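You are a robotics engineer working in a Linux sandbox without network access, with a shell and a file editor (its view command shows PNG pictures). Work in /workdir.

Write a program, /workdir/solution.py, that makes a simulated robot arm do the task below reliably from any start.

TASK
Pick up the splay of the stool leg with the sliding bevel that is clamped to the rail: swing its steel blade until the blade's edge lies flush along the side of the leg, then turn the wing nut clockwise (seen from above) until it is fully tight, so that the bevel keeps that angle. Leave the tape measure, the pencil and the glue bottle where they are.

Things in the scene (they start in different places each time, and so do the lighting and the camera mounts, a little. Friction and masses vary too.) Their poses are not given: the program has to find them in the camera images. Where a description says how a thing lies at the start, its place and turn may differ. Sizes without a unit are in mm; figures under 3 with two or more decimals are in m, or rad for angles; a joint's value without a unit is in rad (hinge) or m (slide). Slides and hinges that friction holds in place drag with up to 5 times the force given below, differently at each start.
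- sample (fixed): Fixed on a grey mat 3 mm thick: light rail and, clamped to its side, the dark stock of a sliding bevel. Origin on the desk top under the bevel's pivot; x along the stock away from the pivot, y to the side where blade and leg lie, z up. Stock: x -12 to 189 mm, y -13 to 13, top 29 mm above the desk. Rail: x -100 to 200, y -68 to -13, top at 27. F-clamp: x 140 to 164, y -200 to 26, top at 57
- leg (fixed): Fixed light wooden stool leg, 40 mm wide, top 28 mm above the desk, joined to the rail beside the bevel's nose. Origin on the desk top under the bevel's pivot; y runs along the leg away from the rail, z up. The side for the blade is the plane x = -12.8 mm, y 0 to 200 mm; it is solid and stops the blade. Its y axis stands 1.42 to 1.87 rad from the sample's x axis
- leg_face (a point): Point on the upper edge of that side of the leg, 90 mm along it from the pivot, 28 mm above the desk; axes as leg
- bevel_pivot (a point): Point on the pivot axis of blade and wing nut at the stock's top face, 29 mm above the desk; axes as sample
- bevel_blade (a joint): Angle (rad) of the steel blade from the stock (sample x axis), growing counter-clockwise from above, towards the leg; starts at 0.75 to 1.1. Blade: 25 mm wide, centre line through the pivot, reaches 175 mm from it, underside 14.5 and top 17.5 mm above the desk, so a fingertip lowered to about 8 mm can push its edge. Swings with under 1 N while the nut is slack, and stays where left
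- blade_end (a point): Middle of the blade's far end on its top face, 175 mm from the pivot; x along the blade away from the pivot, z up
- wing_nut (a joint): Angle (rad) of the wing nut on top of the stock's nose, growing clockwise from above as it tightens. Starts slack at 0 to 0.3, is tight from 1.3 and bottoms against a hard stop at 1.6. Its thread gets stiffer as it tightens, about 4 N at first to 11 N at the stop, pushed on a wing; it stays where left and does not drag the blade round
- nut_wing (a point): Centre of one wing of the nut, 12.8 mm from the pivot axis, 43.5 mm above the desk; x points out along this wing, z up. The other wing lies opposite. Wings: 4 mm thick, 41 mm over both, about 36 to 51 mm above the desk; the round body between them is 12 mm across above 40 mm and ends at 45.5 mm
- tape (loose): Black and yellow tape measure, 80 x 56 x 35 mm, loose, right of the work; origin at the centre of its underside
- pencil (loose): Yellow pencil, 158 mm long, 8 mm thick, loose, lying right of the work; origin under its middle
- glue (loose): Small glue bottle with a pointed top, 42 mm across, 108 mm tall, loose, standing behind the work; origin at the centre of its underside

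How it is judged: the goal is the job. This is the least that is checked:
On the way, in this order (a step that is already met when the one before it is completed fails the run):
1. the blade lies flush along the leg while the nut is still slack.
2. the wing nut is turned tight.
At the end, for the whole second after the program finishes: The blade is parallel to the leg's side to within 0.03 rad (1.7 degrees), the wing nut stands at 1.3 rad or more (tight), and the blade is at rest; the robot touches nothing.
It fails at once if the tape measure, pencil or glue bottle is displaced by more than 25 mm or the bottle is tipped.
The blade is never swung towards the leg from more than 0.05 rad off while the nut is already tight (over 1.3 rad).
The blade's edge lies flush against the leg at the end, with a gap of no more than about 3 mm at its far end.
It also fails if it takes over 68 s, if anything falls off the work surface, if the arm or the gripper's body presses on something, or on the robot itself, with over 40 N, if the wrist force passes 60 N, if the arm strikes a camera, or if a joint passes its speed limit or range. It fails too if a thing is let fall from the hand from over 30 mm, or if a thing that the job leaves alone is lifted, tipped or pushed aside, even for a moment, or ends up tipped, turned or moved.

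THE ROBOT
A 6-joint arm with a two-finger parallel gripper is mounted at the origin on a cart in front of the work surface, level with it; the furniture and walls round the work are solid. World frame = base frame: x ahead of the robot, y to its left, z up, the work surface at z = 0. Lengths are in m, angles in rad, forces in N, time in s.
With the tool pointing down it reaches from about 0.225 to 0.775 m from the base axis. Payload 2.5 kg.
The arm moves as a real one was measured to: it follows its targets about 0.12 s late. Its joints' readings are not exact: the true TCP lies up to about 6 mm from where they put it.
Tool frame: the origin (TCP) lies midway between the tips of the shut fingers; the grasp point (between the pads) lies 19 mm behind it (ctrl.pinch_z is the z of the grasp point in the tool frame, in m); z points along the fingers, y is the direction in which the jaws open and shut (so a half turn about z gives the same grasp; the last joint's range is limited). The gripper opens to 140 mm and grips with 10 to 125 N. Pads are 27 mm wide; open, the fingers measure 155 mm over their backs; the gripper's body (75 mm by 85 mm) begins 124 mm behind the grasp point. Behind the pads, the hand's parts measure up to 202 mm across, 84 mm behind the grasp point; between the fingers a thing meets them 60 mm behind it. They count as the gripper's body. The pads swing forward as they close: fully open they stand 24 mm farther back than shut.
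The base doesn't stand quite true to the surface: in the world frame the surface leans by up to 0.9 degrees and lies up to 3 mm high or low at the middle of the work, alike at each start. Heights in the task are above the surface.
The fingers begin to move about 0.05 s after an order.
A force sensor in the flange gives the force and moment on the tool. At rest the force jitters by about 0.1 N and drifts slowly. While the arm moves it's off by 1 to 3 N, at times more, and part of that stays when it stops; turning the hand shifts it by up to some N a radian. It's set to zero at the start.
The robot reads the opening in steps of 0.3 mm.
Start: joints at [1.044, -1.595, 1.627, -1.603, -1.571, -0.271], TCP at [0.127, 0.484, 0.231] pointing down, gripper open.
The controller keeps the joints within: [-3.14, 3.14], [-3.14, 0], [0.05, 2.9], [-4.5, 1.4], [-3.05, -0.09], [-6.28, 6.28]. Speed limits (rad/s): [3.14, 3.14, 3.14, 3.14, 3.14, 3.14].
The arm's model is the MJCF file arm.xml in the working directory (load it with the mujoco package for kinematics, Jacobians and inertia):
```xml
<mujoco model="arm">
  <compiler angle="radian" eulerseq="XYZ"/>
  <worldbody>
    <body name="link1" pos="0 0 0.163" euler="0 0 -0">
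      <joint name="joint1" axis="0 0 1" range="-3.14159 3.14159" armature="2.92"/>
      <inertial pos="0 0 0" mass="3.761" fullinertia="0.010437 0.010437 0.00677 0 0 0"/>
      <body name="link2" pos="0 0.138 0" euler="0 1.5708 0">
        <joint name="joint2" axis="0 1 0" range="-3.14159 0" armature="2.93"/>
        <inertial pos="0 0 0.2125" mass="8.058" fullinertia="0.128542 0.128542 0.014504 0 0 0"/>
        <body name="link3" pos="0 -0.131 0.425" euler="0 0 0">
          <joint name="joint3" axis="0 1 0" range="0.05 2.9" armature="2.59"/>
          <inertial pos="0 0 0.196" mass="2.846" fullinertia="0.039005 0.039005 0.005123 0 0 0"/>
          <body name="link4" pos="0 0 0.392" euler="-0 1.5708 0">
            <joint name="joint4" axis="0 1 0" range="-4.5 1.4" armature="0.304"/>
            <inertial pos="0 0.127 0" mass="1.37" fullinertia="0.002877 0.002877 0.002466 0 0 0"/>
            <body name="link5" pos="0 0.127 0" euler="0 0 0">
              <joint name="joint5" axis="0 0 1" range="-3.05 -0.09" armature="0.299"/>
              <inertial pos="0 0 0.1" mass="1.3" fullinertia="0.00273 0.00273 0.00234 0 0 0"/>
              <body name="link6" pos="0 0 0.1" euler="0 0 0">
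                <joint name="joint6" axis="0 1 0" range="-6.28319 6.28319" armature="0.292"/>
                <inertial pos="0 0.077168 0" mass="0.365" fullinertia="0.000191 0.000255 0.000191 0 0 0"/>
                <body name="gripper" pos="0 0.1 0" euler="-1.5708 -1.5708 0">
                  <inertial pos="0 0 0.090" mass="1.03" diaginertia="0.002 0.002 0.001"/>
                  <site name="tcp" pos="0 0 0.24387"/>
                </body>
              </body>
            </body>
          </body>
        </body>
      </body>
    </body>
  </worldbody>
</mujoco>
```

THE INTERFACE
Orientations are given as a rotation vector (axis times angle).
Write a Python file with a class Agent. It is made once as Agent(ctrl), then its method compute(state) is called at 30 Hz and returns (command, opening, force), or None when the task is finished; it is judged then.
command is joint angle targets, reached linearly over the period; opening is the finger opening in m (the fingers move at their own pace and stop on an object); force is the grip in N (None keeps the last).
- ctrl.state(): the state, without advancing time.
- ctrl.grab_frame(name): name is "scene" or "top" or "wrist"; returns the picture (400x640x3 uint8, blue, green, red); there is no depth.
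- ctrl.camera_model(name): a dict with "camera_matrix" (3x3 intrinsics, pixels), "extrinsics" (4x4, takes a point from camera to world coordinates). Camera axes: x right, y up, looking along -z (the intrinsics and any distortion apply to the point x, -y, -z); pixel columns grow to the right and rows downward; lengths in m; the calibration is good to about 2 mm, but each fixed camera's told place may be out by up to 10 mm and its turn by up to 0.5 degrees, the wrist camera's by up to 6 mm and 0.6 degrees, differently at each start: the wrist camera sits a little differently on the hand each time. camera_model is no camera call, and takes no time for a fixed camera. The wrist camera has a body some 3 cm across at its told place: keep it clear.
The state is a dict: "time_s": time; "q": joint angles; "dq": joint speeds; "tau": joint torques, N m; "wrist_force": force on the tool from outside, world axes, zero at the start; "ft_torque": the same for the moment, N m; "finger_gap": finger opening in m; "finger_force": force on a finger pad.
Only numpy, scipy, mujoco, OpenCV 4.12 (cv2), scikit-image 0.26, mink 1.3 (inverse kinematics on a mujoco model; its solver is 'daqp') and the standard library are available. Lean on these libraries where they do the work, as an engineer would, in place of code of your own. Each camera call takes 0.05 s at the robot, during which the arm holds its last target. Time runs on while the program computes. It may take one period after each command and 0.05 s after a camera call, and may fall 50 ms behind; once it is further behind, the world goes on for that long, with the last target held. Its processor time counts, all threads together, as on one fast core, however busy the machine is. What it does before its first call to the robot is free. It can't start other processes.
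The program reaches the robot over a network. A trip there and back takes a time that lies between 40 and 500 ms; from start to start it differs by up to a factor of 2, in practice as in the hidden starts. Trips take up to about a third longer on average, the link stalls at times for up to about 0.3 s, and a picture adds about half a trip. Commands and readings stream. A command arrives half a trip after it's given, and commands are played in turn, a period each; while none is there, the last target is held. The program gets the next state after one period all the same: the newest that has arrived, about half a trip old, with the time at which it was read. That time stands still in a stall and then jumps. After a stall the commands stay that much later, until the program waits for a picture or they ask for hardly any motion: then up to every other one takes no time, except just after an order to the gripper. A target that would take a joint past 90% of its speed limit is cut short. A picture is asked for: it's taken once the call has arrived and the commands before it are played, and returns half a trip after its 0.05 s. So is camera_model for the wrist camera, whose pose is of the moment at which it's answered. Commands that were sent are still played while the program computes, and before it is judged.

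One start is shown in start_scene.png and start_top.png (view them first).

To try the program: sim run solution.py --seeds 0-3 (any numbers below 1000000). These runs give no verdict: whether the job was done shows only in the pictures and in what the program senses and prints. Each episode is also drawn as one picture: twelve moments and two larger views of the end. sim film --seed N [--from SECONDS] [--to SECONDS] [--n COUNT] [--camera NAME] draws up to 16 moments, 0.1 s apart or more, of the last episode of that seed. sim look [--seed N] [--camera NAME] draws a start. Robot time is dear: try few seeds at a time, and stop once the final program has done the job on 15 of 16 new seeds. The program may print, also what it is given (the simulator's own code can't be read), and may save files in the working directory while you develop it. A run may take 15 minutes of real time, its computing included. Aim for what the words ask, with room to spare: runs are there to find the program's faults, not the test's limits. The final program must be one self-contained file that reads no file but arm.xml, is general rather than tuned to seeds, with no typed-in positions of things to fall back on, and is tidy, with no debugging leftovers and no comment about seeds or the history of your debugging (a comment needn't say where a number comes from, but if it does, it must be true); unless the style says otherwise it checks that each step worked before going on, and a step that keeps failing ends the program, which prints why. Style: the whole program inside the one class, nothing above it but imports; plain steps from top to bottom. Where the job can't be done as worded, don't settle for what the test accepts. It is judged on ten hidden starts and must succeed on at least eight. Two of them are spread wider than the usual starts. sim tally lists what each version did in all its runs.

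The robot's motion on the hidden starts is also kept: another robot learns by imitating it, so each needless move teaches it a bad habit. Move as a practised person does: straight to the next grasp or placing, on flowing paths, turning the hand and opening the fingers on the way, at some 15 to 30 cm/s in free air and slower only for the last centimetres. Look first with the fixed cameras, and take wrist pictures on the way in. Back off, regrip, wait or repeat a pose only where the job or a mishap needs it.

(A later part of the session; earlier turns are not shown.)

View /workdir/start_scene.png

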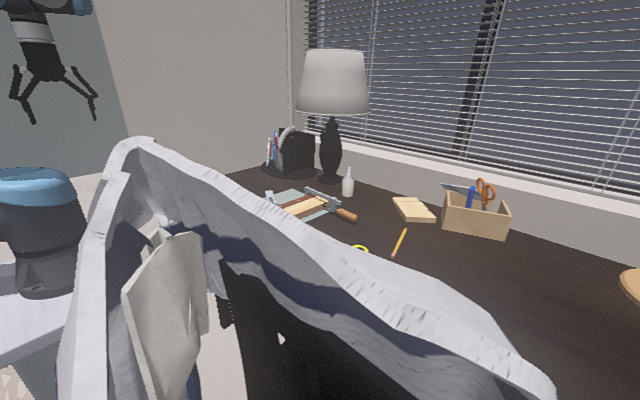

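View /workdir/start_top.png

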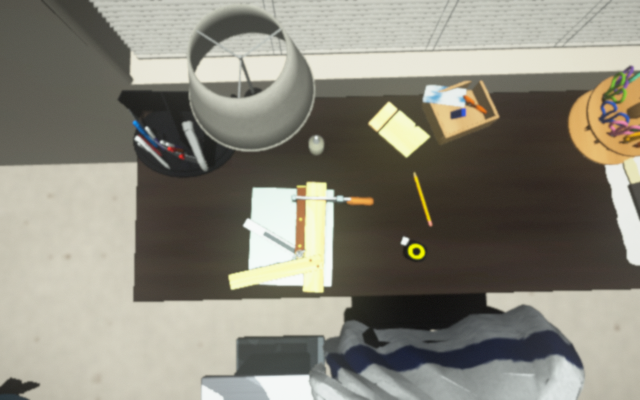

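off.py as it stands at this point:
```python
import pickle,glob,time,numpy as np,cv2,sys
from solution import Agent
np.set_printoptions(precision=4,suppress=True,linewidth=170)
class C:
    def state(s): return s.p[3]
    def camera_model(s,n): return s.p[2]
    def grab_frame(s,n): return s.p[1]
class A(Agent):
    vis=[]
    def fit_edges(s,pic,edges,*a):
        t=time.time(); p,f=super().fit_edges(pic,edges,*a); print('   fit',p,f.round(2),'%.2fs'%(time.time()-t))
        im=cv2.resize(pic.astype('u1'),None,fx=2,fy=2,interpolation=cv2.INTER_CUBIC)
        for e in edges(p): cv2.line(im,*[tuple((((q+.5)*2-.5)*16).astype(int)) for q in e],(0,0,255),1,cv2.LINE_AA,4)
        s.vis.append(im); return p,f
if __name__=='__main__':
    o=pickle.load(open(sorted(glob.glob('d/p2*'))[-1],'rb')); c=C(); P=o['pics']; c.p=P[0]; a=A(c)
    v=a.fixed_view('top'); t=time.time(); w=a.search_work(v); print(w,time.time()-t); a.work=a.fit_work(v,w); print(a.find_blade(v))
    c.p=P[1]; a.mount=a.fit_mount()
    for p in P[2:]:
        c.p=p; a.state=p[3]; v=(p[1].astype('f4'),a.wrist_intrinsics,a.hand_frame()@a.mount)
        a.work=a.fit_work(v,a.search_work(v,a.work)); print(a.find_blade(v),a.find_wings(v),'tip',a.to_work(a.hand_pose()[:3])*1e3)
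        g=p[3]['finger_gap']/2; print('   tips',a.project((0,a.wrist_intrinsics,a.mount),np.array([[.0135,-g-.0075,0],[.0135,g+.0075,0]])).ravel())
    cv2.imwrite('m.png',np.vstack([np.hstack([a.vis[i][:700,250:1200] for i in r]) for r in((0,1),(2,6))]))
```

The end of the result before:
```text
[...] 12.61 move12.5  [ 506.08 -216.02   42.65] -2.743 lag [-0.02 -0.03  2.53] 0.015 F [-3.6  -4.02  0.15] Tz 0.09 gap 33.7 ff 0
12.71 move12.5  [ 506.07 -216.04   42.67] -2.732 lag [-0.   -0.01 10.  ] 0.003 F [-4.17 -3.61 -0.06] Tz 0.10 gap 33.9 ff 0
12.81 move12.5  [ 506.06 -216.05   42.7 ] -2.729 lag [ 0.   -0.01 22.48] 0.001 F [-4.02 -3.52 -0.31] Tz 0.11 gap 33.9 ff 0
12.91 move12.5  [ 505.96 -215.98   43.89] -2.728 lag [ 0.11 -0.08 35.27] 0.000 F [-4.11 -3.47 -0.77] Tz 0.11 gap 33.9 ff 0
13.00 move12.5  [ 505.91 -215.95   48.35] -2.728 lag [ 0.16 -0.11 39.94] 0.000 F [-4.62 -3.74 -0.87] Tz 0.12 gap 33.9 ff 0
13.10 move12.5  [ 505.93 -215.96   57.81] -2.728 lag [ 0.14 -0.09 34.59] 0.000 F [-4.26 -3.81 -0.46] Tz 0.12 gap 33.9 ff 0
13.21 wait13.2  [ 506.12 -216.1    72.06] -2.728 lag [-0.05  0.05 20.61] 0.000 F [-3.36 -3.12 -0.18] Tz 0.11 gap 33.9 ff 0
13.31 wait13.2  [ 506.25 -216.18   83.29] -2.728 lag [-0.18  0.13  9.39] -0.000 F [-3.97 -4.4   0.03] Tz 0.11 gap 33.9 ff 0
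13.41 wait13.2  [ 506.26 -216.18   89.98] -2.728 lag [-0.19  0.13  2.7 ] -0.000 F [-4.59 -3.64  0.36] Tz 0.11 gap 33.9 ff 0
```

```bash
cd /workdir; cat > v4.py <<'E'
from off import *
class B(Agent):
    def fit_edges(s,pic,edges,tints,start,doubt,reaches):
        p,f=super().fit_edges(pic,edges,tints,start,doubt,reaches)
        out=[]
        for (A_,B_),t in zip(edges(p),tints):
            n=(B_-A_)[::-1]*[1,-1]/np.linalg.norm(B_-A_); off=np.arange(-4,4.1,.25)
            pr=s.sample(pic,(A_+np.linspace(0,1,24)[:,None]*(B_-A_))[:,None]+off[:,None]*n)@t
            r=(pr[:,8:]-pr[:,:-8]); w=np.maximum(r-.5*r.max(1,keepdims=True),0)+1e-9; ok=r.max(1)>15
            out.append(np.median((w@off[4:-4]/w.sum(1))[ok]) if ok.any() else np.nan)
        print(p,np.round(out,1)); return p,f
def run(f,draw=False):
    o=pickle.load(open(f,'rb')); c=C(); V=[(v[0].astype('f4'),v[1],v[2]) for v in o['views']]; c.p=(0,0,0,o['views'][1][3]); a=B(c); R=[]
    a.work=a.fit_work(V[0],a.search_work(V[0]),a.DOUBT_FROM_ABOVE)
    for i,v in enumerate(V[2:5]):
        a.work=a.fit_work(v,a.work,a.DOUBT_LATER) if i else a.fit_work(v,a.search_work(v,a.work),a.DOUBT_FIRST_LOOK)
        x,y=np.meshgrid(np.arange(.21,-.11,-1/5000),np.arange(-.075,.045,1/5000))
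        im=a.sample(v[0],a.project(v,a.to_world(a.turned(x,y,.028,0)))).astype('u1')
        px=lambda p:(int(round((.21-p[0])*5000)),int(round((p[1]+.075)*5000)))
        cv2.rectangle(im,px((.2,-.068)),px((-.1,-.013)),(0,0,255)); cv2.rectangle(im,px((.189,-.013)),px((-.012,.013)),(255,0,0))
        for b in(.0128,.0528,0): cv2.line(im,px(a.turned(-.05,b,0,a.work[6])),px(a.turned(.1,b,0,a.work[6])),(0,0,255))
        cv2.circle(im,px((0,0)),62,(255,0,0)); R.append(im)
    if draw: cv2.imwrite('m.png',np.vstack(R))
F=sorted(glob.glob('d/r_*'))
for f in F[1:]: print(f); run(f,f==F[-3])
E
python v4.py
```

View /workdir/m.png

```text
d/r_1799220929591.pkl
[ 0.488  -0.1461  0.0006 -0.     -0.0004  0.0394  1.5112] [ 0.   0.1 -0.5 -1.6  0.1 -0.2  0.3 -0.2  0.  -0.5]
[ 0.4882 -0.1407 -0.0002 -0.0062  0.0001  0.0398  1.4978] [ 0.2  0.1 -0.1 -0.   0.2  0.1 -0.   0.2 -0.3]
[ 0.4887 -0.1405 -0.0003 -0.0057 -0.0003  0.0412  1.4974] [ nan  0.3 -0.1  0.   0.3 -0.  -0.1  0.2]
[ 0.487  -0.1408 -0.0005 -0.0054 -0.0005  0.0407  1.4968] [ 0.2  0.   nan  0.   0.2  2.6 -0.   0. ]
d/r_1799221033223.pkl
[ 0.4721 -0.1455  0.0006 -0.0001 -0.0003 -0.1173  1.4499] [-0.1 -0.  -0.3 -0.9 -0.  -0.  -0.1 -0.   0.2 -0.7]
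[ 0.4741 -0.1495  0.0003  0.0022  0.008  -0.1105  1.4461] [ 0.2  0.1 -0.  -0.1 -0.   0.2  0.   0.  -0.1]
[ 0.4749 -0.1494  0.0002  0.0027  0.0066 -0.1079  1.4463] [ nan  0.1 -0.   0.2  0.3 -0.3 -0.2  0.2]
[ 0.4726 -0.1492 -0.0001  0.0026  0.0063 -0.1071  1.4463] [ 0.3 -0.1  nan  0.1  0.2  2.8  0.2  0.5  0.2 -0. ]
d/r_1799221035297.pkl
[ 0.5168 -0.0952  0.0006 -0.0001 -0.0003 -0.2192  1.5054] [-0.1  0.  -0.3 -0.7  0.1 -0.4  0.5 -0.3  0.  -0.6]
[ 0.5263 -0.1006  0.0003  0.0059 -0.0019 -0.2097  1.5006] [ 0.3  0.1 -0.  -0.2  0.3  0.2  0.1  0.1 -0.3]
[ 0.5269 -0.1005 -0.      0.0065 -0.0021 -0.2104  1.5004] [ 0.6  0.1 -0.   0.1  0.3  0.  -0.1  0. ]
[ 0.5253 -0.1004 -0.0003  0.0064 -0.0025 -0.2076  1.5013] [ 0.3 -0.2  nan  0.1  0.1  2.9  0.1  0.3]
d/r_1799221038428.pkl
[ 0.5058 -0.2165  0.0007 -0.0001 -0.0004 -0.0566  1.5709] [ 0.  -0.1 -1.5 -0.5 -0.3  0.1 -0.6 -0.1 -0.2]
[ 0.5086 -0.2152  0.0011 -0.0019  0.0036 -0.0666  1.5729] [ 0.1  0.1 -0.  -0.1 -0.1  0.3  0.   0.1 -0.1]
[ 0.509  -0.2153  0.0013 -0.002   0.0024 -0.0655  1.5727] [ nan  nan -0.   0.1  0.1 -0.2 -0.1  0.2]
[ 0.5072 -0.2155  0.0011 -0.0019  0.0022 -0.0641  1.5726] [ 0.2  0.   nan -0.   0.1  2.9  0.   0.1]
```

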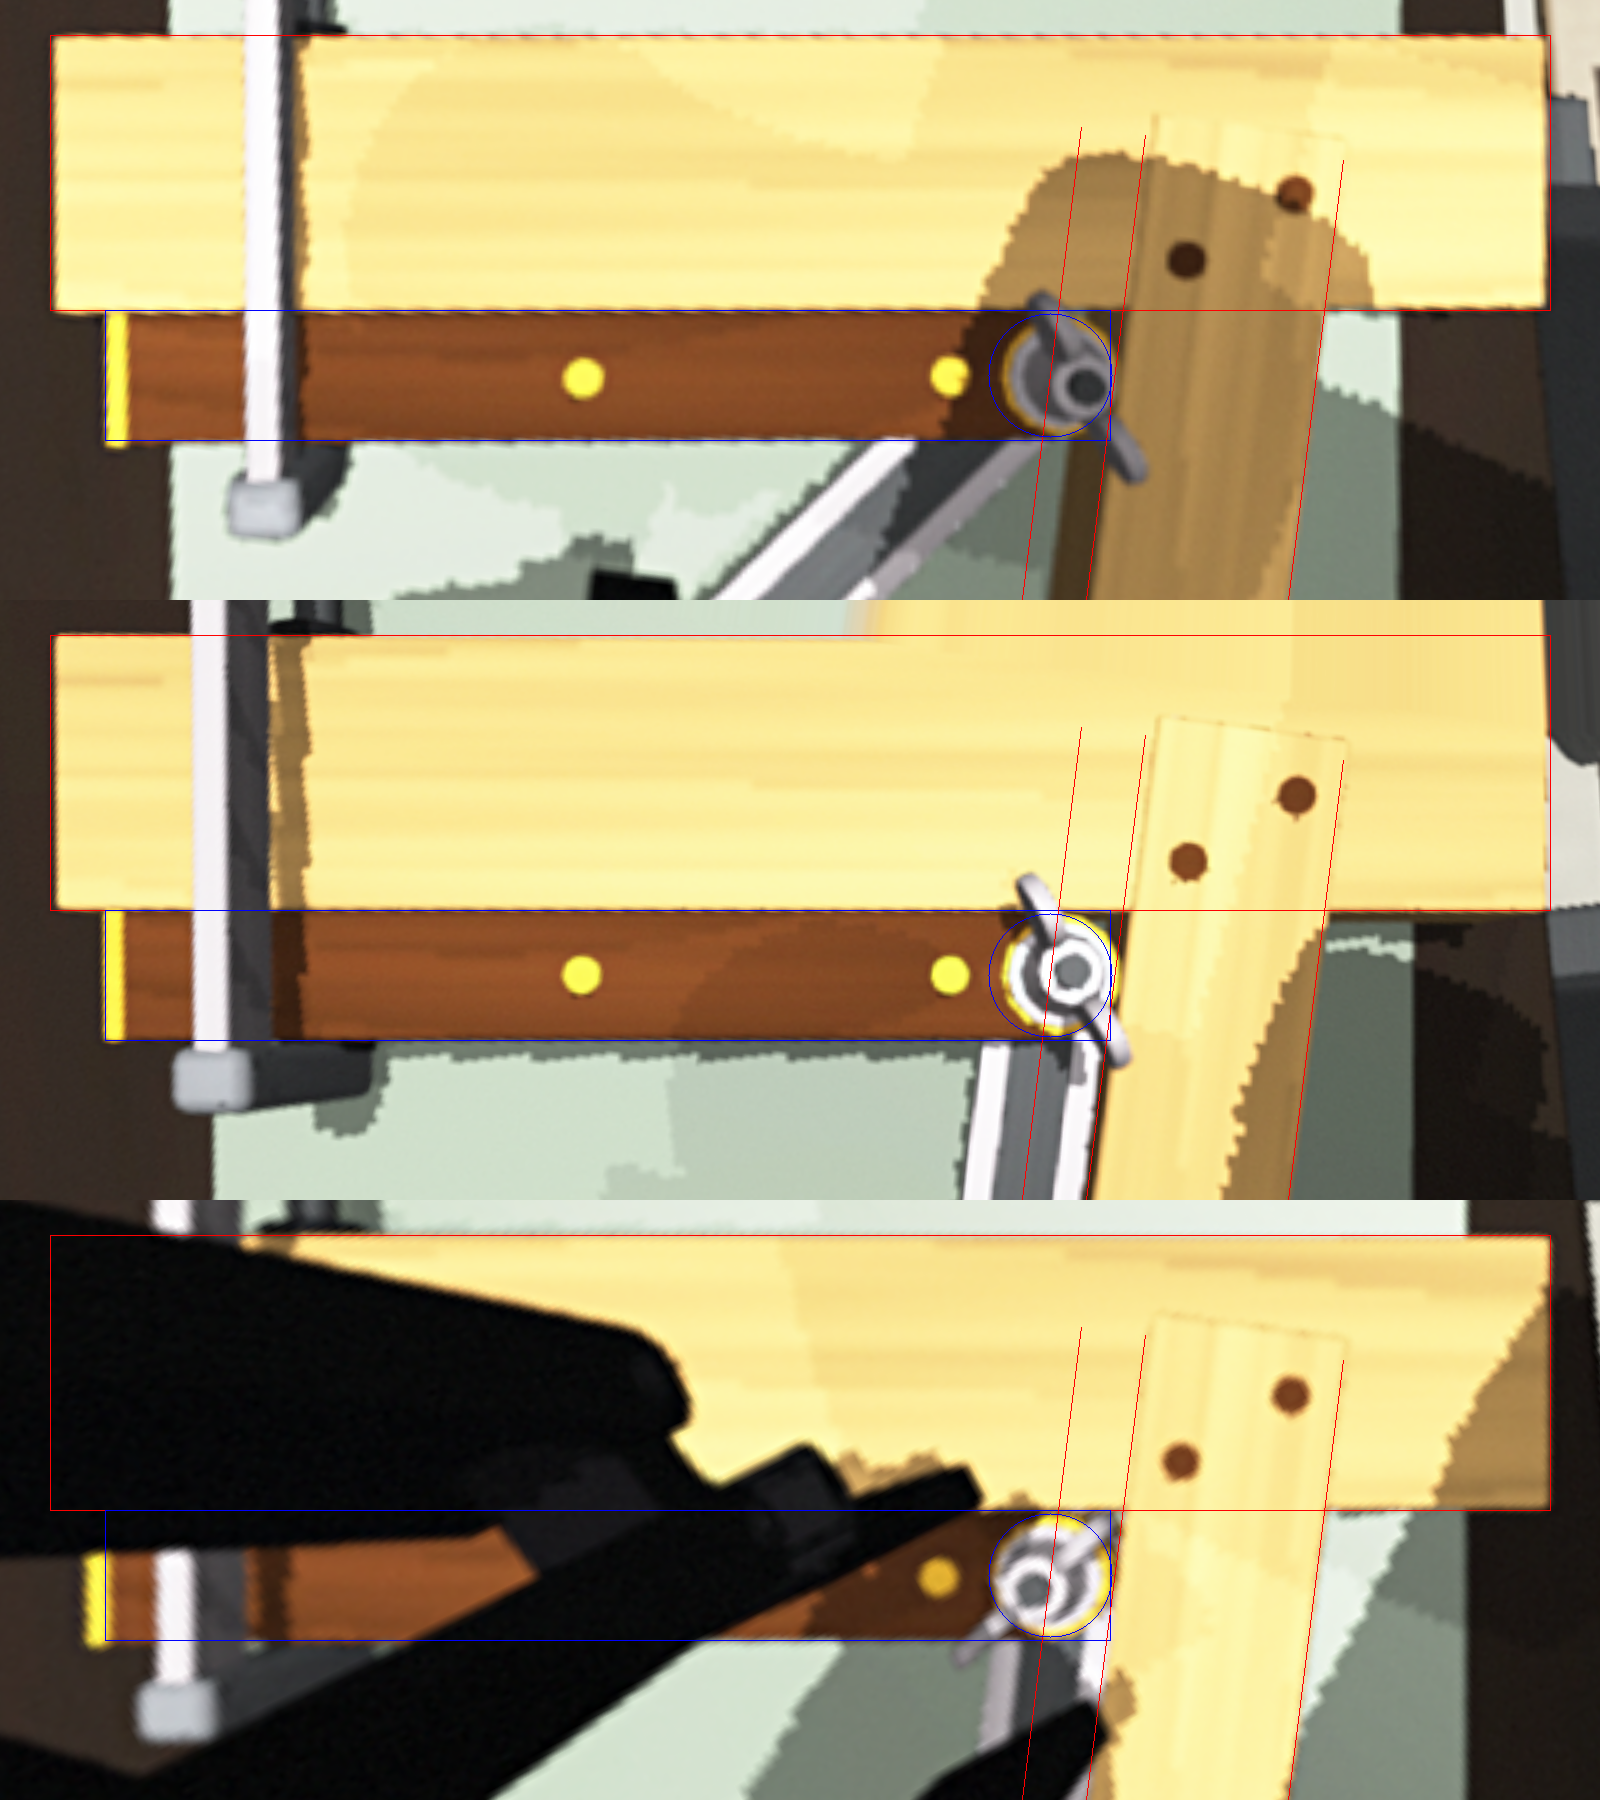

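```bash
cd /workdir; cat > ba.py <<'E'
from off import *
from scipy.optimize import least_squares
from scipy.spatial.transform import Rotation as Ro
import io,contextlib
D=[]
names=['yfar','xfar','xnear','yin','ystockrail','ystock','legin','legfar','wash_r','wash_x','wash_y','k1','fs','round','xstock']
g0=np.array([-.068,.2,-.1,-.013,-.013,.013,.0128,.0528,.0098,0,0,0,1,0,.189])
wood,light,dark,blue=[-1,0,1],[0,1,0],[0,-1,0],[1,0,-1]
def segs(g,leg):
    T=Agent.turned; l=np.linspace(0,1,30)
    def S(a,b,z,ang=0): 
        P=T(a[0]+l*(b[0]-a[0]),a[1]+l*(b[1]-a[1]),z,ang); t=P[-1]-P[0]; return P,np.tile(t/np.linalg.norm(t),(30,1))
    an=l*2*np.pi
    return [(*S((-.095,g[0]),(.13,g[0]),.027),wood,1),(*S((.175,g[0]),(.197,g[0]),.027),wood,1),(*S((g[1],-.064),(g[1],-.017),.027),wood,1),(*S((g[2],-.017),(g[2],-.064),.027),wood,1),(*S((-.065,g[3]),(-.096,g[3]),.027),wood,1),
     (*S((.13,g[4]),(.025,g[4]),.028),light,0),(*S((.13,g[5]),(.04,g[5]),.029),dark,0),(*S((.025,g[6]),(.19,g[6]),.028,leg),wood,1),(*S((.19,g[7]),(.015,g[7]),.028,leg),wood,1),
     (T(g[8],0,.031,an)+[g[9],g[10],0],T(0,1,0,an),blue,0),(*S((g[14],-.008),(g[14],.01),.029),wood,0)]
def proj(a,v,P,w,g):
    W=a.to_world(P,w); p=(W-v[2][:3,3])@v[2][:3,:3]*[1,-1,-1]; p=p[:,:2]/p[:,2:]; p=p*g[12]*(1+g[11]*(p**2).sum(1,keepdims=True)); return p*v[1][0,0]+v[1][:2,2]
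for f in sorted(glob.glob('d/r_*')):
    o=pickle.load(open(f,'rb')); c=C(); V=[(v[0].astype('f4'),v[1],v[2]) for v in o['views']]; c.p=(0,0,0,o['views'][1][3]); a=Agent(c)
    a.work=a.fit_work(V[0],a.search_work(V[0]),a.DOUBT_FROM_ABOVE)
    for i,v in enumerate(V[2:5]):
        a.work=w=a.fit_work(v,a.work,a.DOUBT_LATER) if i else a.fit_work(v,a.search_work(v,a.work),a.DOUBT_FIRST_LOOK)
        cam=a.to_work(v[2][:3,3]); M=[]
        for k,(P,t,tint,rd) in enumerate(segs(g0,w[6])):
            u=proj(a,v,P,w,g0); d=proj(a,v,P+t*1e-3,w,g0)-u; n=d[:,::-1]*[1,-1]/np.linalg.norm(d,axis=1,keepdims=True); off=np.arange(-5,5.1,.25)
            pr=a.sample(v[0],u[:,None]+off[:,None]*n[:,None]); dk=pr.max(2).min(1)>25; pr=pr@tint; r=pr[:,8:]-pr[:,:-8]; of=off[4:-4]
            W=np.maximum(r-.5*r.max(1,keepdims=True),0)*(abs(of-of[r.argmax(1)][:,None])<1.6)+1e-9
            out=np.cross(t,[0,0,1]); fac=(out*(cam-P)).sum(1)/(cam-P)[:,2]
            ok=(r.max(1)>25)&(u>5).all(1)&(u<[634,394]).all(1)&dk&((fac<.04)|(k in(5,9)))
            th=np.maximum(-fac,0); M.append((u+n*(W@of/W.sum(1))[:,None],n,ok,-out*(1+th-np.hypot(1,th))[:,None]*rd))
        D.append((v,w,M))
def res(x,free):
    g=g0.copy(); g[free]=x[:len(free)]; R=[]
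    for j,(v,w0,M) in enumerate(D):
        w=w0+x[len(free)+7*j:][:7]
        for (P,*_),(u,n,ok,inw) in zip(segs(g,w[6]),M): R.append(np.arcsinh(((proj(a,v,P+inw*g[13],w,g)-u)*n).sum(1)[ok]/.3))
        R.append((w-w0)/[.1,.1,.1,.02,.02,1,1])
    return np.concatenate(R)
for free in ([8],[8,11],[8,13],[8,11,13],[8,9,10,13],[2,3,4,5,6,7,8,14],[2,3,4,5,6,7,8,11,13,14]):
    r=least_squares(res,np.r_[g0[free],np.zeros(7*len(D))],args=(free,),x_scale='jac',max_nfev=12)
    print('%.0f'%r.cost,{names[k]:round(x*(1 if k in(11,12) else 1e3),3) for k,x in zip(free,r.x.tolist())}); print('   dx',(r.x[len(free)::7]*1e3).round(1),'\n   dz',(r.x[len(free)+2::7]*1e3).round(1))
E
time python ba.py
```

```text
768 {'wash_r': 10.269}
   dx [-0.6 -0.6 -0.6 -0.7 -0.7  0.1 -0.7 -1.3  0.6 -0.6 -0.8  0.4 -0.7 -1.   0.2] 
   dz [-0.5 -0.7 -0.7 -0.4 -0.5  0.  -0.2 -1.2 -1.6 -0.4 -0.8 -0.6 -0.5 -0.9  0.5]
764 {'wash_r': 10.274, 'k1': 0.003}
   dx [-0.6 -0.6 -0.6 -0.7 -0.8  0.  -0.7 -1.3  0.6 -0.6 -0.8  0.4 -0.7 -1.   0.2] 
   dz [-0.7 -0.9 -0.9 -0.6 -0.7 -0.  -0.5 -1.5 -1.7 -0.6 -1.  -0.7 -0.7 -1.2  0.4]
764 {'wash_r': 10.27, 'round': 0.21}
   dx [-0.6 -0.6 -0.6 -0.7 -0.7  0.  -0.7 -1.3  0.6 -0.6 -0.9  0.4 -0.7 -1.   0.2] 
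   dz [-0.4 -0.7 -0.7 -0.4 -0.5  0.2 -0.2 -1.2 -1.5 -0.4 -0.7 -0.5 -0.5 -0.9  0.6]
759 {'wash_r': 10.275, 'k1': 0.003, 'round': 0.23}
   dx [-0.6 -0.7 -0.6 -0.7 -0.8  0.  -0.7 -1.3  0.6 -0.6 -0.9  0.4 -0.7 -1.1  0.2] 
   dz [-0.7 -0.8 -0.8 -0.6 -0.7  0.1 -0.5 -1.5 -1.6 -0.6 -1.  -0.6 -0.7 -1.2  0.5]
732 {'wash_r': 10.269, 'wash_x': -0.414, 'wash_y': -0.085, 'round': 0.056}
   dx [-0.5 -0.4 -0.4 -0.4 -0.5  0.1 -0.6 -1.   0.8 -0.4 -0.6  0.4 -0.6 -0.7  0.2] 
   dz [-0.4 -0.5 -0.5 -0.5 -0.4  0.3 -0.3 -1.1 -1.4 -0.4 -0.6  0.  -0.6 -0.7  1.2]
643 {'xnear': -100.552, 'yin': -12.756, 'ystockrail': -13.24, 'ystock': 12.894, 'legin': 12.989, 'legfar': 52.661, 'wash_r': 10.313, 'xstock': 189.124}
   dx [-0.8 -0.7 -0.7 -0.8 -0.8 -0.1 -0.9 -1.4  0.7 -0.8 -0.9  0.8 -0.9 -1.1  0.7] 
   dz [-1.  -1.4 -1.4 -1.  -1.3  0.3 -0.9 -2.  -1.6 -1.2 -1.5 -1.7 -1.1 -1.6 -0.7]
628 {'xnear': -100.314, 'yin': -12.722, 'ystockrail': -13.278, 'ystock': 12.844, 'legin': 12.917, 'legfar': 52.683, 'wash_r': 10.3, 'k1': 0.005, 'round': 0.436, 'xstock': 188.972}
   dx [-0.7 -0.8 -0.7 -0.7 -0.9 -0.1 -0.8 -1.4  0.6 -0.7 -0.9  0.6 -0.8 -1.1  0.4] 
   dz [-1.  -1.2 -1.2 -1.  -1.3  0.2 -0.9 -2.  -1.5 -1.1 -1.5 -1.3 -1.1 -1.6 -0.2]

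real	2m47.405s
user	3m19.251s
sys	0m0.227s
```

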